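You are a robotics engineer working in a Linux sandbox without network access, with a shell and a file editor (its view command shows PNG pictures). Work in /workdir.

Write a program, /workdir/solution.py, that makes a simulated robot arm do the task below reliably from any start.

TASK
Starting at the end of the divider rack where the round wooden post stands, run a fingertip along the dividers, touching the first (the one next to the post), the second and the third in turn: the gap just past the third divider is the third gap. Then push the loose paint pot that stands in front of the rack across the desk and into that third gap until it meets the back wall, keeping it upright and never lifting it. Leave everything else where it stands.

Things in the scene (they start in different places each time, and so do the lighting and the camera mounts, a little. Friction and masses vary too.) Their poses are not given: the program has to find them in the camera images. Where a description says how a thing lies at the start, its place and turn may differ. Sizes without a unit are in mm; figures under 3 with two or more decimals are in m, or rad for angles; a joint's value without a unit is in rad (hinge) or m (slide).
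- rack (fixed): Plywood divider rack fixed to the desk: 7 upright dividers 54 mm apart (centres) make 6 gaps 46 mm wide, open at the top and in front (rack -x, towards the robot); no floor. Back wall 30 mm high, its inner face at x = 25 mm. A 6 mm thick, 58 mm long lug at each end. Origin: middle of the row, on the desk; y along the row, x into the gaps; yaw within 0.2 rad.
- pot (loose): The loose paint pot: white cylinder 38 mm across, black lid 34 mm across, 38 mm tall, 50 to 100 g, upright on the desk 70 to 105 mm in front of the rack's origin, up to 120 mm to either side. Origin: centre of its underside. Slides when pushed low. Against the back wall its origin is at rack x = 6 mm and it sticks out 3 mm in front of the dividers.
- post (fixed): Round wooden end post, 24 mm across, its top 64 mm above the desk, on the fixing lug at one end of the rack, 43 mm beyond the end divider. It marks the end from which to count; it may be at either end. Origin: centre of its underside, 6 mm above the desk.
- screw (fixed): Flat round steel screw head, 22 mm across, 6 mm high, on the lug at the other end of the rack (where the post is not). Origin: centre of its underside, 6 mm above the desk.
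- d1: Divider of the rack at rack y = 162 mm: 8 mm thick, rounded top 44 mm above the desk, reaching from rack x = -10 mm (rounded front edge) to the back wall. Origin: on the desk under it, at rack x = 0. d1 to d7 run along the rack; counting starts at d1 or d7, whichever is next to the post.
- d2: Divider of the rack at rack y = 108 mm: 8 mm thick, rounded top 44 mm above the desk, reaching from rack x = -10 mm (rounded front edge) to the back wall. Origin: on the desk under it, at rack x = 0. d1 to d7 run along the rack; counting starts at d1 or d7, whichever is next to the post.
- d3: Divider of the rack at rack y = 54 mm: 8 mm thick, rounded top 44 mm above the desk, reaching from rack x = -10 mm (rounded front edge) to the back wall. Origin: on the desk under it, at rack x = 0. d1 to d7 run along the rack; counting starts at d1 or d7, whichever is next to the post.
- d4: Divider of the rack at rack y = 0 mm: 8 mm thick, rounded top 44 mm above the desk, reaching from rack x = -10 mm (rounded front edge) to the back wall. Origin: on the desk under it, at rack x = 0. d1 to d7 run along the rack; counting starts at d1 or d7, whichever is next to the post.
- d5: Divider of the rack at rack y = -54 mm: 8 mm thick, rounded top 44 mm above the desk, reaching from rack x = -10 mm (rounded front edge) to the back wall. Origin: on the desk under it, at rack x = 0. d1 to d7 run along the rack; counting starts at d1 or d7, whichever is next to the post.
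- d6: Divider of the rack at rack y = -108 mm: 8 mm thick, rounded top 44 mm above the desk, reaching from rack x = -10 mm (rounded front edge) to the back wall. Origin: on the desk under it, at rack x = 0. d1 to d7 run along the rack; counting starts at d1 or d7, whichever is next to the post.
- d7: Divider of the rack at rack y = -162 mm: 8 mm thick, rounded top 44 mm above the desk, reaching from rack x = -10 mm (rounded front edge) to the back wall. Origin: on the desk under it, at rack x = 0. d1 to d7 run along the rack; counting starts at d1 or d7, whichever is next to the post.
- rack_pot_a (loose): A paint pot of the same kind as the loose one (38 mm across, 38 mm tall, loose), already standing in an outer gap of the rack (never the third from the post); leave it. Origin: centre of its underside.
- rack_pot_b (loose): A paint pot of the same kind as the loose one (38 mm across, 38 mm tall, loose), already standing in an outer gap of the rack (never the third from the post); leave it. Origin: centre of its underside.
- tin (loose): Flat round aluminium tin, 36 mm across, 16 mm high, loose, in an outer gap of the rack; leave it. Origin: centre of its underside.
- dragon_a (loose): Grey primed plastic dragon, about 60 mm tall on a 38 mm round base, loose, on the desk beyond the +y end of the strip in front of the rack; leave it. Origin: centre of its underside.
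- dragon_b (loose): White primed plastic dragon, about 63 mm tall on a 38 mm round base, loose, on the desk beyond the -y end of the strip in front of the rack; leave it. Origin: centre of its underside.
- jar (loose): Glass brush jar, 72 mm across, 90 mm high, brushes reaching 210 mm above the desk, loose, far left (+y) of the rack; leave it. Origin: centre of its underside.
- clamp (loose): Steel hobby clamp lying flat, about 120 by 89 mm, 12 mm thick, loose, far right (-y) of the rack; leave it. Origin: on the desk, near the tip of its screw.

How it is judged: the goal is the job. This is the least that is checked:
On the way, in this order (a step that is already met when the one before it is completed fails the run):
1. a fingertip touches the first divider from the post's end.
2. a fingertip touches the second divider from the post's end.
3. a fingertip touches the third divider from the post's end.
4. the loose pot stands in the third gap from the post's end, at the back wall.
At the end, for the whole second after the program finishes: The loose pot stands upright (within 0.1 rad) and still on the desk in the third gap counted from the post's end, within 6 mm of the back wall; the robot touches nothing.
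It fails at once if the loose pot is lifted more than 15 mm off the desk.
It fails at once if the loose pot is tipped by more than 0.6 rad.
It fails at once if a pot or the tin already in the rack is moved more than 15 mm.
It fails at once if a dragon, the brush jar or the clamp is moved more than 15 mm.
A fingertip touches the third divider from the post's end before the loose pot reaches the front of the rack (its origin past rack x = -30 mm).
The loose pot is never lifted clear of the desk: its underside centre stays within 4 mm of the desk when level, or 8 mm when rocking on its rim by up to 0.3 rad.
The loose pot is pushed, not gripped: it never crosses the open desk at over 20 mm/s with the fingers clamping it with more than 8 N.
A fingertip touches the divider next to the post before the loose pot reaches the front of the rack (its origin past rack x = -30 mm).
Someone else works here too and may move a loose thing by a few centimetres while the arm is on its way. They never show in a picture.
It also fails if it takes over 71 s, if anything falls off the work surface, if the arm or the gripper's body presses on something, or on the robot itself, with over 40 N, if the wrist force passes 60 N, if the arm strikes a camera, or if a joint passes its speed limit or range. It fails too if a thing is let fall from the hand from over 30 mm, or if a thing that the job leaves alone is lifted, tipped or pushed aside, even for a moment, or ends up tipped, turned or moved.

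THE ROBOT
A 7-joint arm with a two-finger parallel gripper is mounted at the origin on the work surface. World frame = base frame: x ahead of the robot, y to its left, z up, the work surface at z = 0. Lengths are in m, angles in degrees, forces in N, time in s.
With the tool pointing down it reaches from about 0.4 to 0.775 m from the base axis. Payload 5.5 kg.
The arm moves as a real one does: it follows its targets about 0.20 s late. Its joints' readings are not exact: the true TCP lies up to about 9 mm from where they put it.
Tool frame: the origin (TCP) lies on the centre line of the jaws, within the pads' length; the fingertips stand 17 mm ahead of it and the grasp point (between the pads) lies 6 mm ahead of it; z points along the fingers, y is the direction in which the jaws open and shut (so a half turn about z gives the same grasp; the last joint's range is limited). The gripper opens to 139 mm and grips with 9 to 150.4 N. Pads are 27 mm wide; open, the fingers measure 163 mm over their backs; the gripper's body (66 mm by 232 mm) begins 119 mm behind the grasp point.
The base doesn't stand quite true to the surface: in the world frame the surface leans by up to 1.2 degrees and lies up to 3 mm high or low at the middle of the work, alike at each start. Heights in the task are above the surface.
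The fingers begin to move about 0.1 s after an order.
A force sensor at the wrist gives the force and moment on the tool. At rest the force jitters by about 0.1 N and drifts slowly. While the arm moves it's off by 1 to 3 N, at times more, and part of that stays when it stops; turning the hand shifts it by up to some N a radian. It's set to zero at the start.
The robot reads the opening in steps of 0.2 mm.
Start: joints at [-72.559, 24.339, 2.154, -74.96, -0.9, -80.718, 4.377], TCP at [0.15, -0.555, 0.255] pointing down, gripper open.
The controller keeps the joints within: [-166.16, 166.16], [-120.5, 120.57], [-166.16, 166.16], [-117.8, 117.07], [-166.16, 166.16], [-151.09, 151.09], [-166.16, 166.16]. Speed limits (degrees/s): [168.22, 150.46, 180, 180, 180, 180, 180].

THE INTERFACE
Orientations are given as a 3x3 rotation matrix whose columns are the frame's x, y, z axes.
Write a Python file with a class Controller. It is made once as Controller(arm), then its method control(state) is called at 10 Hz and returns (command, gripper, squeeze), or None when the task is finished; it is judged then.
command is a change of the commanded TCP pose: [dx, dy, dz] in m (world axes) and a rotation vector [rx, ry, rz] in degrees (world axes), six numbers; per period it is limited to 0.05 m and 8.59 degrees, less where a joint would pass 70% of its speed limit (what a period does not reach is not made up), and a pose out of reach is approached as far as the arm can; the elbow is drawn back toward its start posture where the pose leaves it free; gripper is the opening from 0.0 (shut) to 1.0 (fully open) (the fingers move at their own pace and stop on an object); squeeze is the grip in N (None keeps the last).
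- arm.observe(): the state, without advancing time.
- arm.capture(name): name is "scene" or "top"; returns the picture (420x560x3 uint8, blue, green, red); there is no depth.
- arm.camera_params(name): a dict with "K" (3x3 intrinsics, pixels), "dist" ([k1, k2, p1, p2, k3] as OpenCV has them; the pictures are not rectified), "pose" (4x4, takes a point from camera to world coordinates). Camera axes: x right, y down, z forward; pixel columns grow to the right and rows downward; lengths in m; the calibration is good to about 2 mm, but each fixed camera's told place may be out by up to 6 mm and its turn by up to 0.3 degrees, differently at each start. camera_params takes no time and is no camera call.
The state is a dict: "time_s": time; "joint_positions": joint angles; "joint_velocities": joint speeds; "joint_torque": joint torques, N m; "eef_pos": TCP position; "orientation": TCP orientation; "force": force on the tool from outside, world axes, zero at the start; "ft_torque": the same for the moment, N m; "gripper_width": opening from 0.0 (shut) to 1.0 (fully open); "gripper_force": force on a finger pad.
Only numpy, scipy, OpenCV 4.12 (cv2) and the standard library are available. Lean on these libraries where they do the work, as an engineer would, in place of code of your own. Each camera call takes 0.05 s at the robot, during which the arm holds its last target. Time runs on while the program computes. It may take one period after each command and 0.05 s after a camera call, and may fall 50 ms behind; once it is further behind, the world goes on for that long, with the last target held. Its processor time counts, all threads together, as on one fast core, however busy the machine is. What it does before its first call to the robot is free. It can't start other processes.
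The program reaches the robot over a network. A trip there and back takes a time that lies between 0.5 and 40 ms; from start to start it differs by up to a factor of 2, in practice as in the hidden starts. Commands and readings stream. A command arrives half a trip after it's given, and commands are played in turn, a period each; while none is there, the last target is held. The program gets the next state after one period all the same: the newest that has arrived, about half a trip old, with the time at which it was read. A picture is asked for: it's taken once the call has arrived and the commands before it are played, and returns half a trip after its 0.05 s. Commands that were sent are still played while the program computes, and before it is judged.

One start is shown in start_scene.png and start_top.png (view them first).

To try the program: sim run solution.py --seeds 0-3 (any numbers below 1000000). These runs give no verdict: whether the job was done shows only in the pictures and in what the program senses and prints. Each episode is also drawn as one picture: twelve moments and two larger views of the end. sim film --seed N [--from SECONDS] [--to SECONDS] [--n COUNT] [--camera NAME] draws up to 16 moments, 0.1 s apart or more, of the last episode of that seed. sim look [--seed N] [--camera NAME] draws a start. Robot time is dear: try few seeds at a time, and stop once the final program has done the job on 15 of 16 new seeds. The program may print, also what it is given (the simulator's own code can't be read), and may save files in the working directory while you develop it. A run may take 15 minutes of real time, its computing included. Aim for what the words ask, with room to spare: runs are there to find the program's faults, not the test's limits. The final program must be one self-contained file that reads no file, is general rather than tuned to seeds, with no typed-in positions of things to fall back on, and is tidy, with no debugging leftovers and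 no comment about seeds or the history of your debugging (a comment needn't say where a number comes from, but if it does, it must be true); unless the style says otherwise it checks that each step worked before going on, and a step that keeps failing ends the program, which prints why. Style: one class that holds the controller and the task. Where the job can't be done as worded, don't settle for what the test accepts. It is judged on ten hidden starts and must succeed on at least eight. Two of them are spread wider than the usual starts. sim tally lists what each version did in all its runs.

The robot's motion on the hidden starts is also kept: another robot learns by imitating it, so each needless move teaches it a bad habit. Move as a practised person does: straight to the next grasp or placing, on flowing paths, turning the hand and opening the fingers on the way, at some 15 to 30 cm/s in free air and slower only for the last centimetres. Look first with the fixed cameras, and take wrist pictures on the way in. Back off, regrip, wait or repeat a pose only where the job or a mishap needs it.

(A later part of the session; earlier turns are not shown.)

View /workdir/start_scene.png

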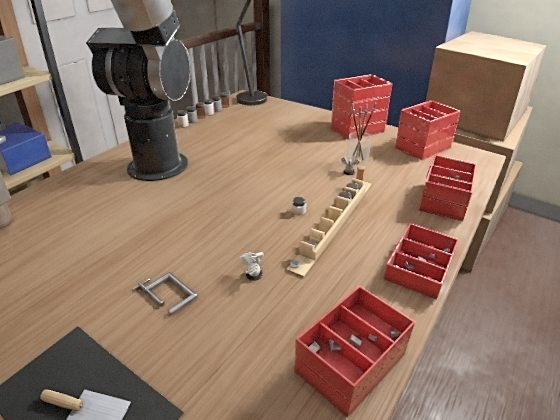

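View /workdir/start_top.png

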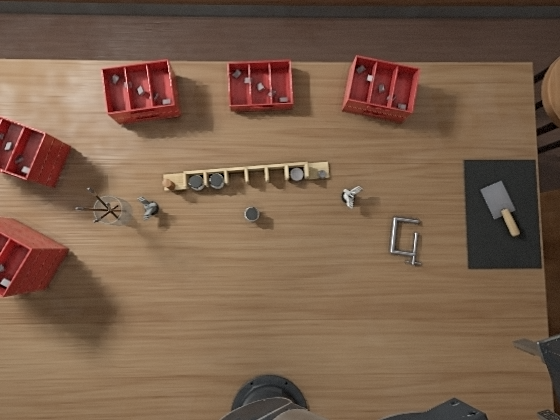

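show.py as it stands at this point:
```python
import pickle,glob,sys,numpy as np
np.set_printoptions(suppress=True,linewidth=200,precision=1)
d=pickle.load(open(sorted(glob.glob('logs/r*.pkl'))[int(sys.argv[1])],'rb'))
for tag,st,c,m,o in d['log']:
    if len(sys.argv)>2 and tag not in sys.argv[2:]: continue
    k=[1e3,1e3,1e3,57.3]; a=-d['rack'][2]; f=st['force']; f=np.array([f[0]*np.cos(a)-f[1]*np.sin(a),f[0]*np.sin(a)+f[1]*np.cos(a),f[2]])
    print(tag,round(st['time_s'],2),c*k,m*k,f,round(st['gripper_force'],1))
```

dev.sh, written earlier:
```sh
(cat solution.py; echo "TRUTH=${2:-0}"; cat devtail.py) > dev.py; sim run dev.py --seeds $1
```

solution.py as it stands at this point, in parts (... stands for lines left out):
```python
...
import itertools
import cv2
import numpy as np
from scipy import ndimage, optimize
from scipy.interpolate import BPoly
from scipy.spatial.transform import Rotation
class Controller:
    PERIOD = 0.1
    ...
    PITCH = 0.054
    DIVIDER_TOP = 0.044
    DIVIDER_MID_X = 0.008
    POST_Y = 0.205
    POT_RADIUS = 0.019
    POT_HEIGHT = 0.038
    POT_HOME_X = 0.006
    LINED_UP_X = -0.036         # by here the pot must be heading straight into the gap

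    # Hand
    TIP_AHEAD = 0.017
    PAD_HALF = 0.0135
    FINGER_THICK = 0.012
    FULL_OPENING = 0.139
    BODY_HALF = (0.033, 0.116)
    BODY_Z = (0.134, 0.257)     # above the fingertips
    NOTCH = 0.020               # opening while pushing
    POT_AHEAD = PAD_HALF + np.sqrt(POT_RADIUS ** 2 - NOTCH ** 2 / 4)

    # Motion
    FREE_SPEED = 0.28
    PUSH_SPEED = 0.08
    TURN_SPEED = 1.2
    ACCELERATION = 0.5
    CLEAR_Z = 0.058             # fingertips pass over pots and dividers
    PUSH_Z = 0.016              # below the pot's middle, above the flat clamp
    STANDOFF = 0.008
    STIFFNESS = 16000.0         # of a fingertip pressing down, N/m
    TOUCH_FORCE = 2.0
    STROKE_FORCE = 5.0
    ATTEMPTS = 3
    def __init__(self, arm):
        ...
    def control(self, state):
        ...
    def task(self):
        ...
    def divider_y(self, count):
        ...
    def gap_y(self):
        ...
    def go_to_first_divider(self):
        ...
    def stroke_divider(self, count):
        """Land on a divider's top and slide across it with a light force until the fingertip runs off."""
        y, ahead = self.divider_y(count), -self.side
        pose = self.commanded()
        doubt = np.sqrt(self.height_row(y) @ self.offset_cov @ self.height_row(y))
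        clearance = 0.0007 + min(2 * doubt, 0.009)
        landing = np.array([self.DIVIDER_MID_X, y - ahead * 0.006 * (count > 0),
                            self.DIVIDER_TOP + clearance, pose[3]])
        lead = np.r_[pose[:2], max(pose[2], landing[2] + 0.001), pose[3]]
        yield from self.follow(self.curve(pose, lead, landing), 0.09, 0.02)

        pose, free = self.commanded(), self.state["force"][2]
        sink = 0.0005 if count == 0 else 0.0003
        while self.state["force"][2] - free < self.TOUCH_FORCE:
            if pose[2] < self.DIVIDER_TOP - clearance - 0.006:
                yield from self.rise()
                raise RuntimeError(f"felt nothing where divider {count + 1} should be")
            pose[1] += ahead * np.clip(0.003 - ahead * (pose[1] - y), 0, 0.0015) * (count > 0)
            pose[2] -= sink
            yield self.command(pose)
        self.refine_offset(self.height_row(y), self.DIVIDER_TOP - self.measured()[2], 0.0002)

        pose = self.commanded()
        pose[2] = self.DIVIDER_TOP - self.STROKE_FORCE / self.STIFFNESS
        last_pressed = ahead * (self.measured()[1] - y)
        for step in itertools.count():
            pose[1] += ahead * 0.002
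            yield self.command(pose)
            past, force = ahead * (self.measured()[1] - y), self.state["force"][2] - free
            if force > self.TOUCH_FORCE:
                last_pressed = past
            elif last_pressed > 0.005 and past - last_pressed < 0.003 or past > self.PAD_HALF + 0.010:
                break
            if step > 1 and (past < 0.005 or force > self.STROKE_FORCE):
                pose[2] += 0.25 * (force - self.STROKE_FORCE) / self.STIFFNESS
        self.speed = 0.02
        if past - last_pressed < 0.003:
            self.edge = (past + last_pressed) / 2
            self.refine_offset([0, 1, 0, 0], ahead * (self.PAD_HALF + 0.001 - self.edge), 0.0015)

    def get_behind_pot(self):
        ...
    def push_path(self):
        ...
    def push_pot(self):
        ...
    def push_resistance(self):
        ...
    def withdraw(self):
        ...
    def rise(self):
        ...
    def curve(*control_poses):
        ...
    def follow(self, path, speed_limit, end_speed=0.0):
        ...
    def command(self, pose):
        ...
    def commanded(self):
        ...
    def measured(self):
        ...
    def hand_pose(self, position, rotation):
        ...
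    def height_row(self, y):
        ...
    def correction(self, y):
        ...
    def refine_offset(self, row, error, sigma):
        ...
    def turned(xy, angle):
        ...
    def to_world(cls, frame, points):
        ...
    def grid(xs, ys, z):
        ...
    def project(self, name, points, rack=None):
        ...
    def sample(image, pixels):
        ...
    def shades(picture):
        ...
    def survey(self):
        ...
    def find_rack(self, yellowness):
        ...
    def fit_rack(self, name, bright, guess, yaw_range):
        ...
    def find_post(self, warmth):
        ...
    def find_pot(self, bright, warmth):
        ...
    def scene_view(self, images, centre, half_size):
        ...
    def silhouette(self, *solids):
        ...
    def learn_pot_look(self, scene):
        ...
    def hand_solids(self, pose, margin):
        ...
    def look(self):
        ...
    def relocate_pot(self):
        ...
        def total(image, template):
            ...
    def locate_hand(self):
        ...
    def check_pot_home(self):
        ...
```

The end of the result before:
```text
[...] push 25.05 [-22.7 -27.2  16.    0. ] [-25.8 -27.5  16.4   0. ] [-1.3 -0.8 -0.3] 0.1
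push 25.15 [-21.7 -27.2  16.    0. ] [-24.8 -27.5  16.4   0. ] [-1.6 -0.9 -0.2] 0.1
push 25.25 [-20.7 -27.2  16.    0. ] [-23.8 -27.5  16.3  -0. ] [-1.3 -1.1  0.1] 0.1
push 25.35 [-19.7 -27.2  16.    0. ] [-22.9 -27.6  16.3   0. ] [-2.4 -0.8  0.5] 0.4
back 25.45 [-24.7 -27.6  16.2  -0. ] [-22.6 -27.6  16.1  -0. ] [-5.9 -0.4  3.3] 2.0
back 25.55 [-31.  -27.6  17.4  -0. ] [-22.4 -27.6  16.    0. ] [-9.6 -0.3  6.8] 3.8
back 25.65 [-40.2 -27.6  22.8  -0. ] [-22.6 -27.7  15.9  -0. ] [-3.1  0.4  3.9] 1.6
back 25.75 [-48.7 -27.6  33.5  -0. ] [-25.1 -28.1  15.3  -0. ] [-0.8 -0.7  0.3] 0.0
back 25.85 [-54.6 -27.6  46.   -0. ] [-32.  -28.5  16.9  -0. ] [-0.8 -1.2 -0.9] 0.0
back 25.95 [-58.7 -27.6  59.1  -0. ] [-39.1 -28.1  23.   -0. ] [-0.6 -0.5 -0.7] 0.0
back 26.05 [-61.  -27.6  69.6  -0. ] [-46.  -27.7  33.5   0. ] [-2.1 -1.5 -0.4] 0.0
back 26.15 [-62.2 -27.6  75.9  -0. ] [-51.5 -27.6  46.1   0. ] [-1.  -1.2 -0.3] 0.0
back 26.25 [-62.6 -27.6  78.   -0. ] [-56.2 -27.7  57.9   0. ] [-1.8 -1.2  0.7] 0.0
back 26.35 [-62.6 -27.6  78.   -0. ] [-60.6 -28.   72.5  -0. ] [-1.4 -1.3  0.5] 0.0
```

```bash
cd /workdir; python3 - <<'E'
s=open('solution.py').read()
s=s.replace("clearance = 0.0007 + min(2 * doubt, 0.009)","clearance = 0.0005 + min(3.5 * doubt, 0.014) if count == 0 else 0.0005 + 1.5 * doubt")
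s=s.replace("y - ahead * 0.006 * (count > 0)","y - ahead * 0.007 * (count > 0)")
s=s.replace("sink = 0.0005 if count == 0 else 0.0003","sink = 0.0005 if count == 0 else 0.0004")
s=s.replace("np.clip(0.003 - ahead * (pose[1] - y), 0, 0.0015)","np.clip(0.005 - ahead * (pose[1] - y), 0, 0.0015)")
s=s.replace("BODY_Z = (0.134, 0.257)","BODY_Z = (0.138, 0.257)")
open('solution.py','w').write(s)
s=open('devtail.py').read()
s+='''        yield from s.goto(-.17,0,.06,.25); yield from s.goto(-.17,0,.007)
        d=yield from s.feel([0,0,-1]); yield from s.goto(-.17,0,.06)
        s.note('desk',d*1e3)
'''
open('devtail.py','w').write(s)
E
sh dev.sh 1-6 1
```

```text
seed 1: ran (31.57 s, 0.08 s of it while the program computed)
  peaks (forces smoothed over 0.04 s; joint_speed as a share of its limit): {'wrist_N': 33.03, 'joint_speed': 0.35}
  printed:
    0.0 survey [532.8  139.87 179.72] -1 [-77. -47.]
    4.17 hand [-7.27  9.58 -0.44  0.  ] [(-2.5, 0.38), (-6.0, 0.47), (-2.0, 0.44)]
    7.77 stroke 0 [-7.87 11.5  -2.7   0.  ] nan nan
    9.67 stroke 1 [-8.38 13.14 -2.69  3.17] 12.4 0.9
    12.17 stroke 2 [-8.39 13.14 -2.71  4.13] nan nan
    20.57 truth [ 7.06 -2.29 -0.31] [-1.33 10.86 -3.02] 19.0
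    25.17 desk [-170.08   -0.32    0.86]
    25.23 pot True [-77. -47.] (0.98, 1.0, array([-77., -47.]))
    26.5 pot True [-78. -48.] (0.95, 0.99, array([-78., -48.]))
    29.3 push None 5.2
    30.27 home None 0.14229274
    Done: the pot stands in the third gap, at the back wall.
seed 2: ran (32.31 s, 0.11 s of it while the program computed)
  peaks (forces smoothed over 0.04 s; joint_speed as a share of its limit): {'wrist_N': 31.01, 'joint_speed': 0.35}
  printed:
    0.0 survey [ 576.02  -97.81 -163.1 ] -1 [-81. -19.]
    3.4 hand [ 5.43  5.26 -0.14  0.  ] [(-7.0, 0.04), (5.0, 0.52), (-2.25, 0.23)]
    6.9 stroke 0 [ 3.17  8.02 -5.4   0.  ] nan nan
    9.4 stroke 1 [ 3.19  8.   -5.35  9.23] nan nan
    11.8 stroke 2 [ 3.19  8.   -5.36  9.88] nan nan
    20.6 truth [-0.06  2.54 -0.33] [ 3.13 10.55 -5.69] 19.1
    25.3 desk [-169.93   -0.36    0.36]
    25.37 pot True [-81. -19.] (0.94, 1.0, array([-81., -19.]))
    26.83 pot True [-81. -19.] (0.93, 1.0, array([-81., -19.]))
    30.03 push None -1.9
    31.0 home None 0.061733097
    Done: the pot stands in the third gap, at the back wall.
seed 3: ran (33.18 s, 0.09 s of it while the program computed)
  peaks (forces smoothed over 0.04 s; joint_speed as a share of its limit): {'wrist_N': 44.84, 'joint_speed': 0.36}
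  printed:
    0.0 survey [560.45 -43.77  34.01] -1 [-84.  57.]
    3.48 hand [ 2.83  2.8  -1.01  0.  ] [(-2.5, 0.18), (2.0, 0.43), (-0.5, 0.3)]
    6.88 stroke 0 [ 1.33  5.14 -4.61  0.  ] nan nan
    8.78 stroke 1 [ 0.85  5.89 -4.59  5.82] 13.4 8.2
    11.28 stroke 2 [ 0.84  5.89 -4.62  8.03] nan nan
    20.77 truth [ 0.74 -1.39 -0.31] [ 1.59  4.5  -4.93] 19.0
    25.48 desk [-170.07   -0.4     0.62]
    25.54 pot True [-84.  56.] (0.95, 1.0, array([-84.,  56.]))
    26.61 pot True [-84.  57.] (0.98, 1.0, array([-84.,  57.]))
    30.91 push None -1.0
    31.88 home None 0.08335657
    Done: the pot stands in the third gap, at the back wall.
seed 4: ran (33.68 s, 0.08 s of it while the program computed)
  peaks (forces smoothed over 0.04 s; joint_speed as a share of its limit): {'wrist_N': 27.88, 'joint_speed': 0.37}
  printed:
    0.0 survey [ 598.61   61.21 -171.25] -1 [-77. 113.]
    3.77 hand [-1.9   1.52  3.2   0.  ] [(0.0, 0.15), (-0.5, 0.24), (-2.0, 0.17)]
    6.47 stroke 0 [-5.06  5.56 -3.6   0.  ] nan nan
    8.28 stroke 1 [-7.12  8.2  -3.59  6.2 ] 10.7 5.1
    10.28 stroke 2 [-7.37  8.52 -3.61  7.46] 13.7 5.5
    19.98 truth [-0.23 -0.84 -0.35] [-7.6   7.68 -3.96] 19.1
    24.68 desk [-169.98   -0.35    0.35]
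    24.74 pot True [-77. 113.] (0.96, 1.0, array([-77., 113.]))
    26.01 pot True [-77. 113.] (0.95, 1.0, array([-77., 113.]))
    31.41 push None -2.0
    32.38 home None 0.100493014
    Done: the pot stands in the third gap, at the back wall.
seed 5: stopped at 14.04 s: the force at the wrist passed 60 N (14.04 s, 0.08 s of it while the program computed)
  peaks (forces smoothed over 0.04 s; joint_speed as a share of its limit): {'wrist_N': 68.24, 'joint_speed': 0.2}
  printed:
    0.0 survey [592.6  150.16 -88.85] 1 [-71.  92.]
    5.17 hand [-13.44   2.21  -0.76   0.  ] [(0.25, 0.18), (-9.0, 0.17), (0.0, 0.19)]
    9.37 stroke 0 [-13.4    2.12  -0.63   0.  ] nan nan
    11.17 stroke 1 [-13.18   1.51  -0.66   6.32] 13.8 15.9
    13.17 stroke 2 [-13.42   2.15  -0.66   6.38] 15.9 17.4
seed 6: ran (31.67 s, 0.07 s of it while the program computed)
  peaks (forces smoothed over 0.04 s; joint_speed as a share of its limit): {'wrist_N': 30.53, 'joint_speed': 0.35}
  printed:
    0.0 survey [ 593.24 -139.48  -49.49] 1 [-70.  78.]
    4.17 hand [-0.74  1.93  2.13  0.  ] [(-0.5, 0.24), (-0.25, 0.14), (-1.5, 0.18)]
    7.17 stroke 0 [-2.63  5.94 -2.55  0.  ] 15.1 17.0
    8.87 stroke 1 [-1.57  3.69 -2.59  9.3 ] 9.4 15.3
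    10.97 stroke 2 [-2.01  4.63 -2.6   9.03] 17.6 21.3
    19.47 truth [ 1.08  3.36 -0.3 ] [-0.93  7.99 -2.9 ] 19.0
    24.17 desk [-169.93   -0.36    0.49]
    24.23 pot True [-70.  78.] (0.95, 1.0, array([-70.,  78.]))
    25.4 pot True [-70.  78.] (0.97, 1.0, array([-70.,  78.]))
    29.4 push None -0.8
    30.37 home None 0.047260895
    Done: the pot stands in the third gap, at the back wall.
seed 1 drawn, picture: /workdir/pics/film_20_1.png
seed 2 drawn, picture: /workdir/pics/film_20_2.png
seed 3 drawn, picture: /workdir/pics/film_20_3.png
seed 4 drawn, picture: /workdir/pics/film_20_4.png
seed 5 drawn, picture: /workdir/pics/film_20_5.png
seed 6 drawn, picture: /workdir/pics/film_20_6.png
6 run
```

```bash
cd /workdir; cat > hv.py <<'E'
import pickle,glob,sys,numpy as np,cv2,solution
np.set_printoptions(suppress=True,linewidth=200,precision=2)
def load(f):
    d=pickle.load(open(f,'rb')); c=solution.Controller.__new__(solution.Controller)
    c.cameras=d['cam']; c.seen_rack=d['seen']; c.rack=d['rack']; c.side=d['side']; c.offset=np.zeros(4); c.pot_look=d['look']
    return d,c
if __name__=='__main__':
  o=[]
  for f in sorted(glob.glob('logs/r*.pkl')):
    d,c=load(f); n,im,s0,s1,_,_=d['pics'][2]
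    tr=[x for x in d['notes'] if x[0]=='truth'][0][2]; c.offset[:3]=tr/1e3; c.offset[2]+=.0003
    c.state=s1; pose=c.measured(); print(tr,pose*1e3,(s1['eef_pos']-s0['eef_pos'])*1e3)
    u,v=c.project('scene',pose[:3]+[0,0,.13]).astype(int)
    a=cv2.resize(im[v-80:v+70,u-75:u+75],None,fx=4,fy=4,interpolation=cv2.INTER_CUBIC)
    for k in (0,3,4):
      q=(c.project('scene',c.hand_solids(pose,0)[k])-[u-75,v-80]+.5)*4-.5
      for i in range(8):
        for b in (1,2,4):
            if not i&b: cv2.line(a,tuple(q[i].astype(int)),tuple(q[i|b].astype(int)),(0,255,0),1)
    o.append(a)
  cv2.imwrite('z.png',np.vstack([np.hstack(o[:3]),np.hstack(o[3:6])]))
E
python3 hv.py; python3 show.py 3 d0 d1 d2 | tail -62; python3 show.py 5 d0 d1 d2 | tail -52
```

View /workdir/z.png

```text
[-1.66 10.09 -3.65] [    6.72  -152.73    62.75 -1571.74] [-0.06  0.24 -2.34]
[-1.33 10.86 -3.02] [   6.39 -151.87   63.43 1570.4 ] [ 0.12  0.22 -1.68]
[ 1.59  4.5  -4.93] [    9.63  -158.41    61.71 -1571.77] [-0.03  0.22 -1.9 ]
[-7.6   7.68 -3.96] [    0.78  -155.16    62.71 -1571.91] [-0.06  0.2  -1.89]
[ 3.13 10.55 -5.69] [   11.29  -152.27    60.97 -1571.98] [-0.06  0.23 -1.89]
[-0.93  7.99 -2.9 ] [    7.48   169.12    63.79 -1571.8 ] [-0.09  0.16 -1.88]
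d0 4.08 [   8.  -162.    54.9  -90. ] [   7.6 -161.7   61.1  -90. ] [-0.2  0.6 -0.4] 0.0
d0 4.17 [   8.  -162.    54.4  -90. ] [   7.4 -162.2   57.3  -90. ] [-0.  -0.6 -0.4] 0.0
d0 4.28 [   8.  -162.    53.9  -90. ] [   7.5 -162.4   55.6  -90. ] [ 0.2  0.4 -0.5] 0.0
d0 4.38 [   8.  -162.    53.4  -90. ] [   7.7 -162.3   55.1  -90. ] [0.1 0.3 0.1] 0.0
d0 4.47 [   8.  -162.    52.9  -90. ] [   7.9 -162.4   54.9  -90. ] [-0.   0.4  0.1] 0.0
d0 4.58 [   8.  -162.    52.4  -90. ] [   7.8 -162.3   54.3  -90. ] [-0.1  0.5  0.1] 0.0
d0 4.67 [   8.  -162.    51.9  -90. ] [   7.7 -162.3   53.6  -90. ] [0.1 0.5 0. ] 0.0
d0 4.78 [   8.  -162.    51.4  -90. ] [   7.5 -162.3   52.9  -90. ] [0.2 0.3 0.1] 0.0
d0 4.88 [   8.  -162.    50.9  -90. ] [   7.6 -162.3   52.4  -90. ] [0.2 0.5 0.3] 0.0
d0 4.97 [   8.  -162.    50.4  -90. ] [   7.8 -162.4   52.1  -90. ] [ 0.   0.3 -0. ] 0.0
d0 5.08 [   8.  -162.    49.9  -90. ] [   7.9 -162.4   51.6  -90. ] [-0.1  0.7 -0.1] 0.0
d0 5.17 [   8.  -162.    49.4  -90. ] [   8.  -162.4   51.1  -90. ] [-0.   0.7  0.1] 0.0
d0 5.28 [   4.8 -156.    43.7  -90. ] [   4.8 -158.3   44.   -90. ] [-2.2  1.4  9.9] 4.9
d0 5.38 [   4.8 -154.    43.7  -90. ] [   4.8 -158.3   44.   -90. ] [-3.9  1.9 15.8] 7.9
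d0 5.47 [   4.8 -152.    43.7  -90. ] [   4.9 -158.3   44.1  -90. ] [-3.2 -1.5 10.3] 5.2
d0 5.58 [   4.8 -150.    43.7  -90. ] [   4.9 -157.9   44.1  -90. ] [-0.3 -3.6  3.2] 1.6
d0 5.67 [   4.8 -148.    43.7  -90. ] [   5.  -155.8   44.1  -90. ] [-0.1 -4.2  4.3] 2.0
d0 5.78 [   4.8 -146.    43.7  -90. ] [   5.2 -153.5   44.1  -90. ] [-0.3 -5.2  5.1] 2.4
d0 5.88 [   4.8 -144.    43.7  -90. ] [   5.2 -151.3   44.1  -90. ] [ 0.2 -2.9  2.5] 1.2
d0 5.97 [   4.8 -142.    43.7  -90. ] [   4.9 -147.7   43.7  -90. ] [ 0.4  0.4 -0.3] 0.0
d0 6.08 [   4.8 -140.    43.7  -90. ] [   4.9 -145.6   43.7  -90. ] [ 0.1  0.5 -0.1] 0.0
d0 6.17 [   4.8 -138.    43.7  -90. ] [   5.  -144.    43.7  -90. ] [ 0.1  0.4 -0.4] 0.0
d0 6.28 [   4.8 -136.    43.7  -90. ] [   5.2 -142.2   43.9  -90. ] [-0.2  0.1 -0. ] 0.0
d0 6.38 [   4.8 -134.    43.7  -90. ] [   5.3 -140.3   43.9  -90. ] [-0.1  0.1  0. ] 0.0
d1 6.47 [   5.3 -131.3   45.3  -90. ] [   5.4 -138.4   43.9  -90. ] [-0.2 -0.1 -0.4] 0.0
d1 6.58 [   6.4 -124.8   45.8  -90. ] [   5.2 -136.5   43.9  -90. ] [-0.1  0.5 -0.3] 0.0
d1 6.67 [   7.4 -118.3   45.7  -90. ] [   5.1 -134.3   44.3  -90. ] [ 0.1 -0.2 -0.1] 0.0
d1 6.78 [   8.  -115.    45.5  -90. ] [   5.7 -131.    45.3  -90.1] [-0.3 -0.1 -0.6] 0.0
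d1 6.88 [   8.  -113.5   45.1  -90. ] [   6.7 -125.7   46.   -90.1] [ 0.2  0.5 -0.3] 0.0
d1 6.97 [   8.  -112.    44.7  -90. ] [   7.4 -120.3   46.   -90. ] [0.8 0.5 0.2] 0.0
d1 7.08 [   8.  -110.5   44.3  -90. ] [   7.7 -116.5   45.5  -90. ] [-0.2  0.4  0.1] 0.0
d1 7.17 [   8.  -109.    43.9  -90. ] [   7.8 -114.3   45.2  -90. ] [0.1 0.4 0. ] 0.0
d1 7.28 [   8.  -107.5   43.5  -90. ] [   7.8 -112.5   44.9  -90. ] [0.1 0.3 0.3] 0.0
d1 7.38 [   8.  -106.    43.1  -90. ] [   7.6 -110.8   44.6  -90. ] [-0.   0.4 -0.3] 0.0
d1 7.47 [   8.  -104.5   42.7  -90. ] [   7.3 -109.5   44.2  -90. ] [-0.   0.5  0. ] 0.0
d1 7.58 [   8.  -103.    42.3  -90. ] [   7.5 -108.1   43.8  -90. ] [-0.1  0.3  0.1] 0.0
d1 7.67 [   8.  -101.    43.7  -90. ] [   7.6 -107.6   44.   -90.1] [-1.2 -6.2  6.5] 3.3
d1 7.78 [  8.  -99.   43.7 -90. ] [   7.7 -107.5   44.   -90.1] [ -2.1 -10.3   9.9] 5.1
d1 7.88 [  8.  -97.   43.7 -90. ] [   7.8 -106.6   44.   -90.1] [-0.6 -7.2  6.4] 3.2
d1 7.97 [  8.  -95.   43.6 -90. ] [   8.1 -103.7   44.1  -90.1] [-0.3 -2.   2. ] 1.2
d1 8.07 [  8.  -93.   43.6 -90. ] [   8.3 -101.    44.2  -90.1] [-0.2 -3.3  2.7] 1.6
d1 8.18 [  8.  -91.   43.6 -90. ] [  8.4 -98.8  44.1 -90.1] [-0.4 -4.9  4.4] 2.2
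d2 8.28 [  6.2 -85.4  44.9 -90. ] [  6.3 -93.2  44.  -90.1] [0.1 0.5 0.2] 0.0
d2 8.38 [  6.7 -78.7  45.4 -90. ] [  6.1 -90.   43.7 -90. ] [-0.5  0.7 -0.3] 0.0
d2 8.47 [  7.2 -71.1  45.4 -90. ] [  6.3 -87.7  44.  -90. ] [-0.3  0.3 -0.2] 0.0
d2 8.57 [  7.7 -64.4  45.2 -90. ] [  6.5 -84.2  44.9 -90.1] [-0.6 -0.5 -0.5] 0.0
d2 8.68 [  8.  -61.   45.1 -90. ] [  7.  -78.7  45.6 -90.1] [ 0.3 -0.2  0.1] 0.0
d2 8.78 [  8.  -59.5  44.7 -90. ] [  7.5 -71.7  45.6 -90. ] [0.4 0.8 0.4] 0.0
d2 8.88 [  8.  -58.   44.3 -90. ] [  7.6 -65.8  45.3 -90. ] [0.1 0.8 0.2] 0.0
d2 8.97 [  8.  -56.5  43.9 -90. ] [  7.7 -62.   45.  -89.9] [ 0.4  0.7 -0.2] 0.0
d2 9.07 [  8.  -55.   43.5 -90. ] [  7.9 -60.   44.8 -90. ] [-0.   0.2  0.2] 0.0
d2 9.18 [  8.  -53.5  43.1 -90. ] [  7.9 -58.5  44.6 -90. ] [-0.2  0.4  0.3] 0.0
d2 9.28 [  8.  -52.   42.7 -90. ] [  7.8 -56.9  44.2 -90. ] [0.2 0.1 0.1] 0.0
d2 9.38 [  8.  -50.   43.7 -90. ] [  7.7 -55.7  44.  -90. ] [-1.2 -4.5  5.4] 2.6
d2 9.47 [  8.  -48.   43.7 -90. ] [  7.7 -55.7  43.9 -90. ] [-4.7 -7.9 12.7] 6.3
d2 9.57 [  8.  -46.   43.7 -90. ] [  7.8 -55.3  43.9 -90.1] [-1.9 -7.9  7.4] 3.5
d2 9.68 [  8.  -44.   43.6 -90. ] [  8.2 -52.6  44.1 -90.1] [ 0.2 -1.2  1.8] 0.7
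d2 9.78 [  8.  -42.   43.6 -90. ] [  8.4 -49.9  44.1 -90. ] [-0.1 -3.   3.1] 1.5
d2 9.88 [  8.  -40.   43.6 -90. ] [  8.6 -47.7  44.1 -90. ] [-0.2 -3.9  3.9] 1.8
d2 9.97 [  8.  -38.   43.6 -90. ] [  8.5 -45.6  44.1 -90. ] [ 0.3 -5.1  5.1] 2.4
d2 10.07 [  8.  -36.   43.6 -90. ] [  8.5 -43.6  44.1 -90. ] [-0.1 -6.   5.6] 2.8
d2 10.18 [  8.  -34.   43.6 -90. ] [  8.4 -41.7  44.1 -90. ] [ 0.1 -6.4  6.2] 3.0
d0 5.77 [  8.  162.   47.6 -90. ] [  8.  161.6  49.4 -90. ] [-0.1 -0.1  0.4] 0.0
d0 5.87 [  8.  162.   47.1 -90. ] [  8.1 161.7  48.9 -90. ] [ 0.1 -0.1 -0. ] 0.0
d0 5.97 [  6.3 163.5  43.7 -90. ] [  6.4 165.2  44.  -90. ] [-2.2  0.6 10. ] 5.0
d0 6.07 [  6.3 161.5  43.7 -90. ] [  6.5 165.3  44.  -90. ] [-3.9  1.1 15.8] 7.9
d0 6.17 [  6.3 159.5  43.7 -90. ] [  6.4 165.1  44.  -90. ] [-3.9  3.  12.9] 6.4
d0 6.27 [  6.3 157.5  43.7 -90. ] [  6.4 165.1  44.  -89.9] [-2.5  5.1  8.6] 4.1
d0 6.37 [  6.3 155.5  43.7 -90. ] [  6.5 164.6  44.1 -89.8] [-0.6  4.5  4.2] 2.1
d0 6.47 [  6.3 153.5  43.7 -90. ] [  6.6 161.4  44.1 -89.9] [0.  1.6 1.8] 1.0
d0 6.57 [  6.3 151.5  43.7 -90. ] [  6.6 158.9  44.1 -89.9] [-0.2  5.   5.6] 2.9
d0 6.67 [  6.3 149.5  43.7 -90. ] [  6.6 156.7  44.1 -89.9] [0.1 3.6 3.8] 1.9
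d0 6.77 [  6.3 147.5  43.7 -90. ] [  6.7 154.   44.1 -90. ] [0.3 4.2 4.3] 2.3
d0 6.87 [  6.3 145.5  43.7 -90. ] [  6.6 152.4  44.  -90. ] [0.3 6.2 6.5] 3.4
d0 6.97 [  6.3 143.5  43.7 -90. ] [  6.6 150.3  44.  -90. ] [0.3 4.7 5.5] 2.5
d0 7.07 [  6.3 141.5  43.7 -90. ] [  6.6 148.1  44.  -90. ] [-0.1  5.6  6.4] 3.0
d1 7.17 [  6.3 139.1  45.1 -90. ] [  6.3 146.2  44.  -90. ] [ 0.1 -0.1  0.1] 0.0
d1 7.27 [  6.8 132.5  45.7 -90. ] [  6.2 143.1  43.9 -90. ] [0. 0. 0.] 0.0
d1 7.37 [  7.3 125.   45.8 -90. ] [  6.3 141.   43.9 -90. ] [-0.2  0.1  0.4] 0.0
d1 7.47 [  7.8 118.4  45.6 -90. ] [  6.7 137.9  44.4 -90. ] [0.3 0.  0.1] 0.0
d1 7.57 [  8.  115.   45.5 -90. ] [  7.  132.1  45.1 -90. ] [-0.2 -0.5 -0.2] 0.0
d1 7.67 [  8.  113.5  45.1 -90. ] [  7.4 125.2  45.6 -90. ] [ 0.5  0.  -0.1] 0.0
d1 7.77 [  8.  112.   44.7 -90. ] [  8.  119.1  46.1 -90.1] [ 0.3 -0.8  0.4] 0.0
d1 7.87 [  8.  110.5  44.3 -90. ] [  8.3 115.3  46.2 -90.1] [ 0.1 -0.5  0.7] 0.0
d1 7.97 [  8.  109.   43.9 -90. ] [  8.  113.4  45.6 -90. ] [ 0.1 -0.4  0.2] 0.0
d1 8.07 [  8.  107.5  43.5 -90. ] [  7.7 112.1  45.1 -90. ] [-0.1 -0.4 -0.4] 0.0
d1 8.17 [  8.  105.5  43.7 -90. ] [  7.3 110.7  44.1 -90. ] [0.  1.3 2.2] 1.1
d1 8.27 [  8.  103.5  43.7 -90. ] [  7.4 110.5  44.  -90. ] [-4.3  7.6 13.6] 6.7
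d1 8.37 [  8.  101.5  43.7 -90. ] [  7.5 110.4  43.9 -90. ] [-6.8 12.8 16.3] 8.0
d1 8.47 [  8.   99.5  43.8 -90. ] [  7.7 109.8  43.9 -89.9] [-2.7  9.9 10.1] 5.1
d1 8.57 [  8.   97.5  43.7 -90. ] [  7.8 105.3  44.1 -89.9] [0.1 0.2 0.4] 0.0
d1 8.67 [  8.   95.5  43.7 -90. ] [  7.7 101.9  43.9 -90. ] [-0.2  2.8  3.4] 1.6
d1 8.77 [  8.   93.5  43.7 -90. ] [  7.8  99.8  43.9 -90. ] [0.  1.7 2. ] 0.9
d2 8.87 [  8.9  87.8  44.9 -90. ] [  9.   95.2  43.9 -90. ] [0.1 1.  1.8] 0.7
d2 8.97 [  8.7  80.4  45.4 -90. ] [  9.   92.9  43.9 -90. ] [0.3 1.1 0.8] 0.4
d2 9.07 [  8.4  72.3  45.4 -90. ] [  9.3  90.3  44.1 -90. ] [ 0.3  0.4 -0. ] 0.0
d2 9.17 [  8.1  64.8  45.2 -90. ] [  9.5  86.3  44.5 -89.9] [0.  0.3 0.4] 0.0
d2 9.27 [  8.   61.   45.1 -90. ] [  9.   80.   44.8 -90. ] [ 0.2 -0.3 -0.5] 0.0
d2 9.37 [  8.   59.5  44.7 -90. ] [  8.6  72.3  45.1 -90. ] [ 1.  -0.3 -0.2] 0.0
d2 9.47 [  8.   58.   44.3 -90. ] [  8.4  65.6  45.4 -90.1] [-0.  -0.6  0.1] 0.0
d2 9.57 [  8.   56.5  43.9 -90. ] [  8.3  61.4  45.6 -90.1] [ 0.4 -0.4  0. ] 0.0
d2 9.67 [  8.   55.   43.5 -90. ] [  8.4  59.4  45.6 -90.1] [ 0.5 -0.3  0.1] 0.0
d2 9.77 [  8.   53.5  43.1 -90. ] [  8.1  58.1  45.1 -90. ] [ 0.1 -0.2  0. ] 0.0
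d2 9.87 [  8.   52.   42.7 -90. ] [  7.7  56.7  44.4 -90. ] [-0.1  0.2 -0.2] 0.0
d2 9.97 [  8.   50.   43.7 -90. ] [  7.6  55.8  44.  -90. ] [-2.9  6.9 11.7] 5.9
d2 10.07 [  8.   48.   43.7 -90. ] [  7.6  55.7  43.9 -90. ] [-7.3 13.2 19.7] 9.7
d2 10.17 [  8.   46.   43.7 -90. ] [  7.7  55.4  44.  -90. ] [-5.7 14.7 15.8] 7.8
d2 10.27 [  8.   44.   43.6 -90. ] [  8.   52.   44.1 -90. ] [0.3 0.5 0.8] 0.3
d2 10.37 [  8.   42.   43.6 -90. ] [  8.   49.1  43.9 -90. ] [-1.1  5.3  5.3] 2.8
d2 10.47 [  8.   40.   43.6 -90. ] [  8.3  47.   43.9 -90. ] [-0.3  4.5  4.8] 2.3
d2 10.57 [  8.   38.   43.6 -90. ] [  8.4  44.9  43.9 -90. ] [-0.1  4.3  4.8] 2.4
d2 10.67 [  8.   36.   43.6 -90. ] [  8.4  42.3  43.9 -90. ] [-0.1  2.7  3.4] 1.7
d2 10.77 [  8.   34.   43.6 -90. ] [  8.5  39.9  43.9 -90. ] [-0.2  3.2  3.6] 1.9
d2 10.87 [  8.   32.   43.6 -90. ] [  8.4  37.7  43.9 -90. ] [0.4 2.1 2.6] 1.2
```

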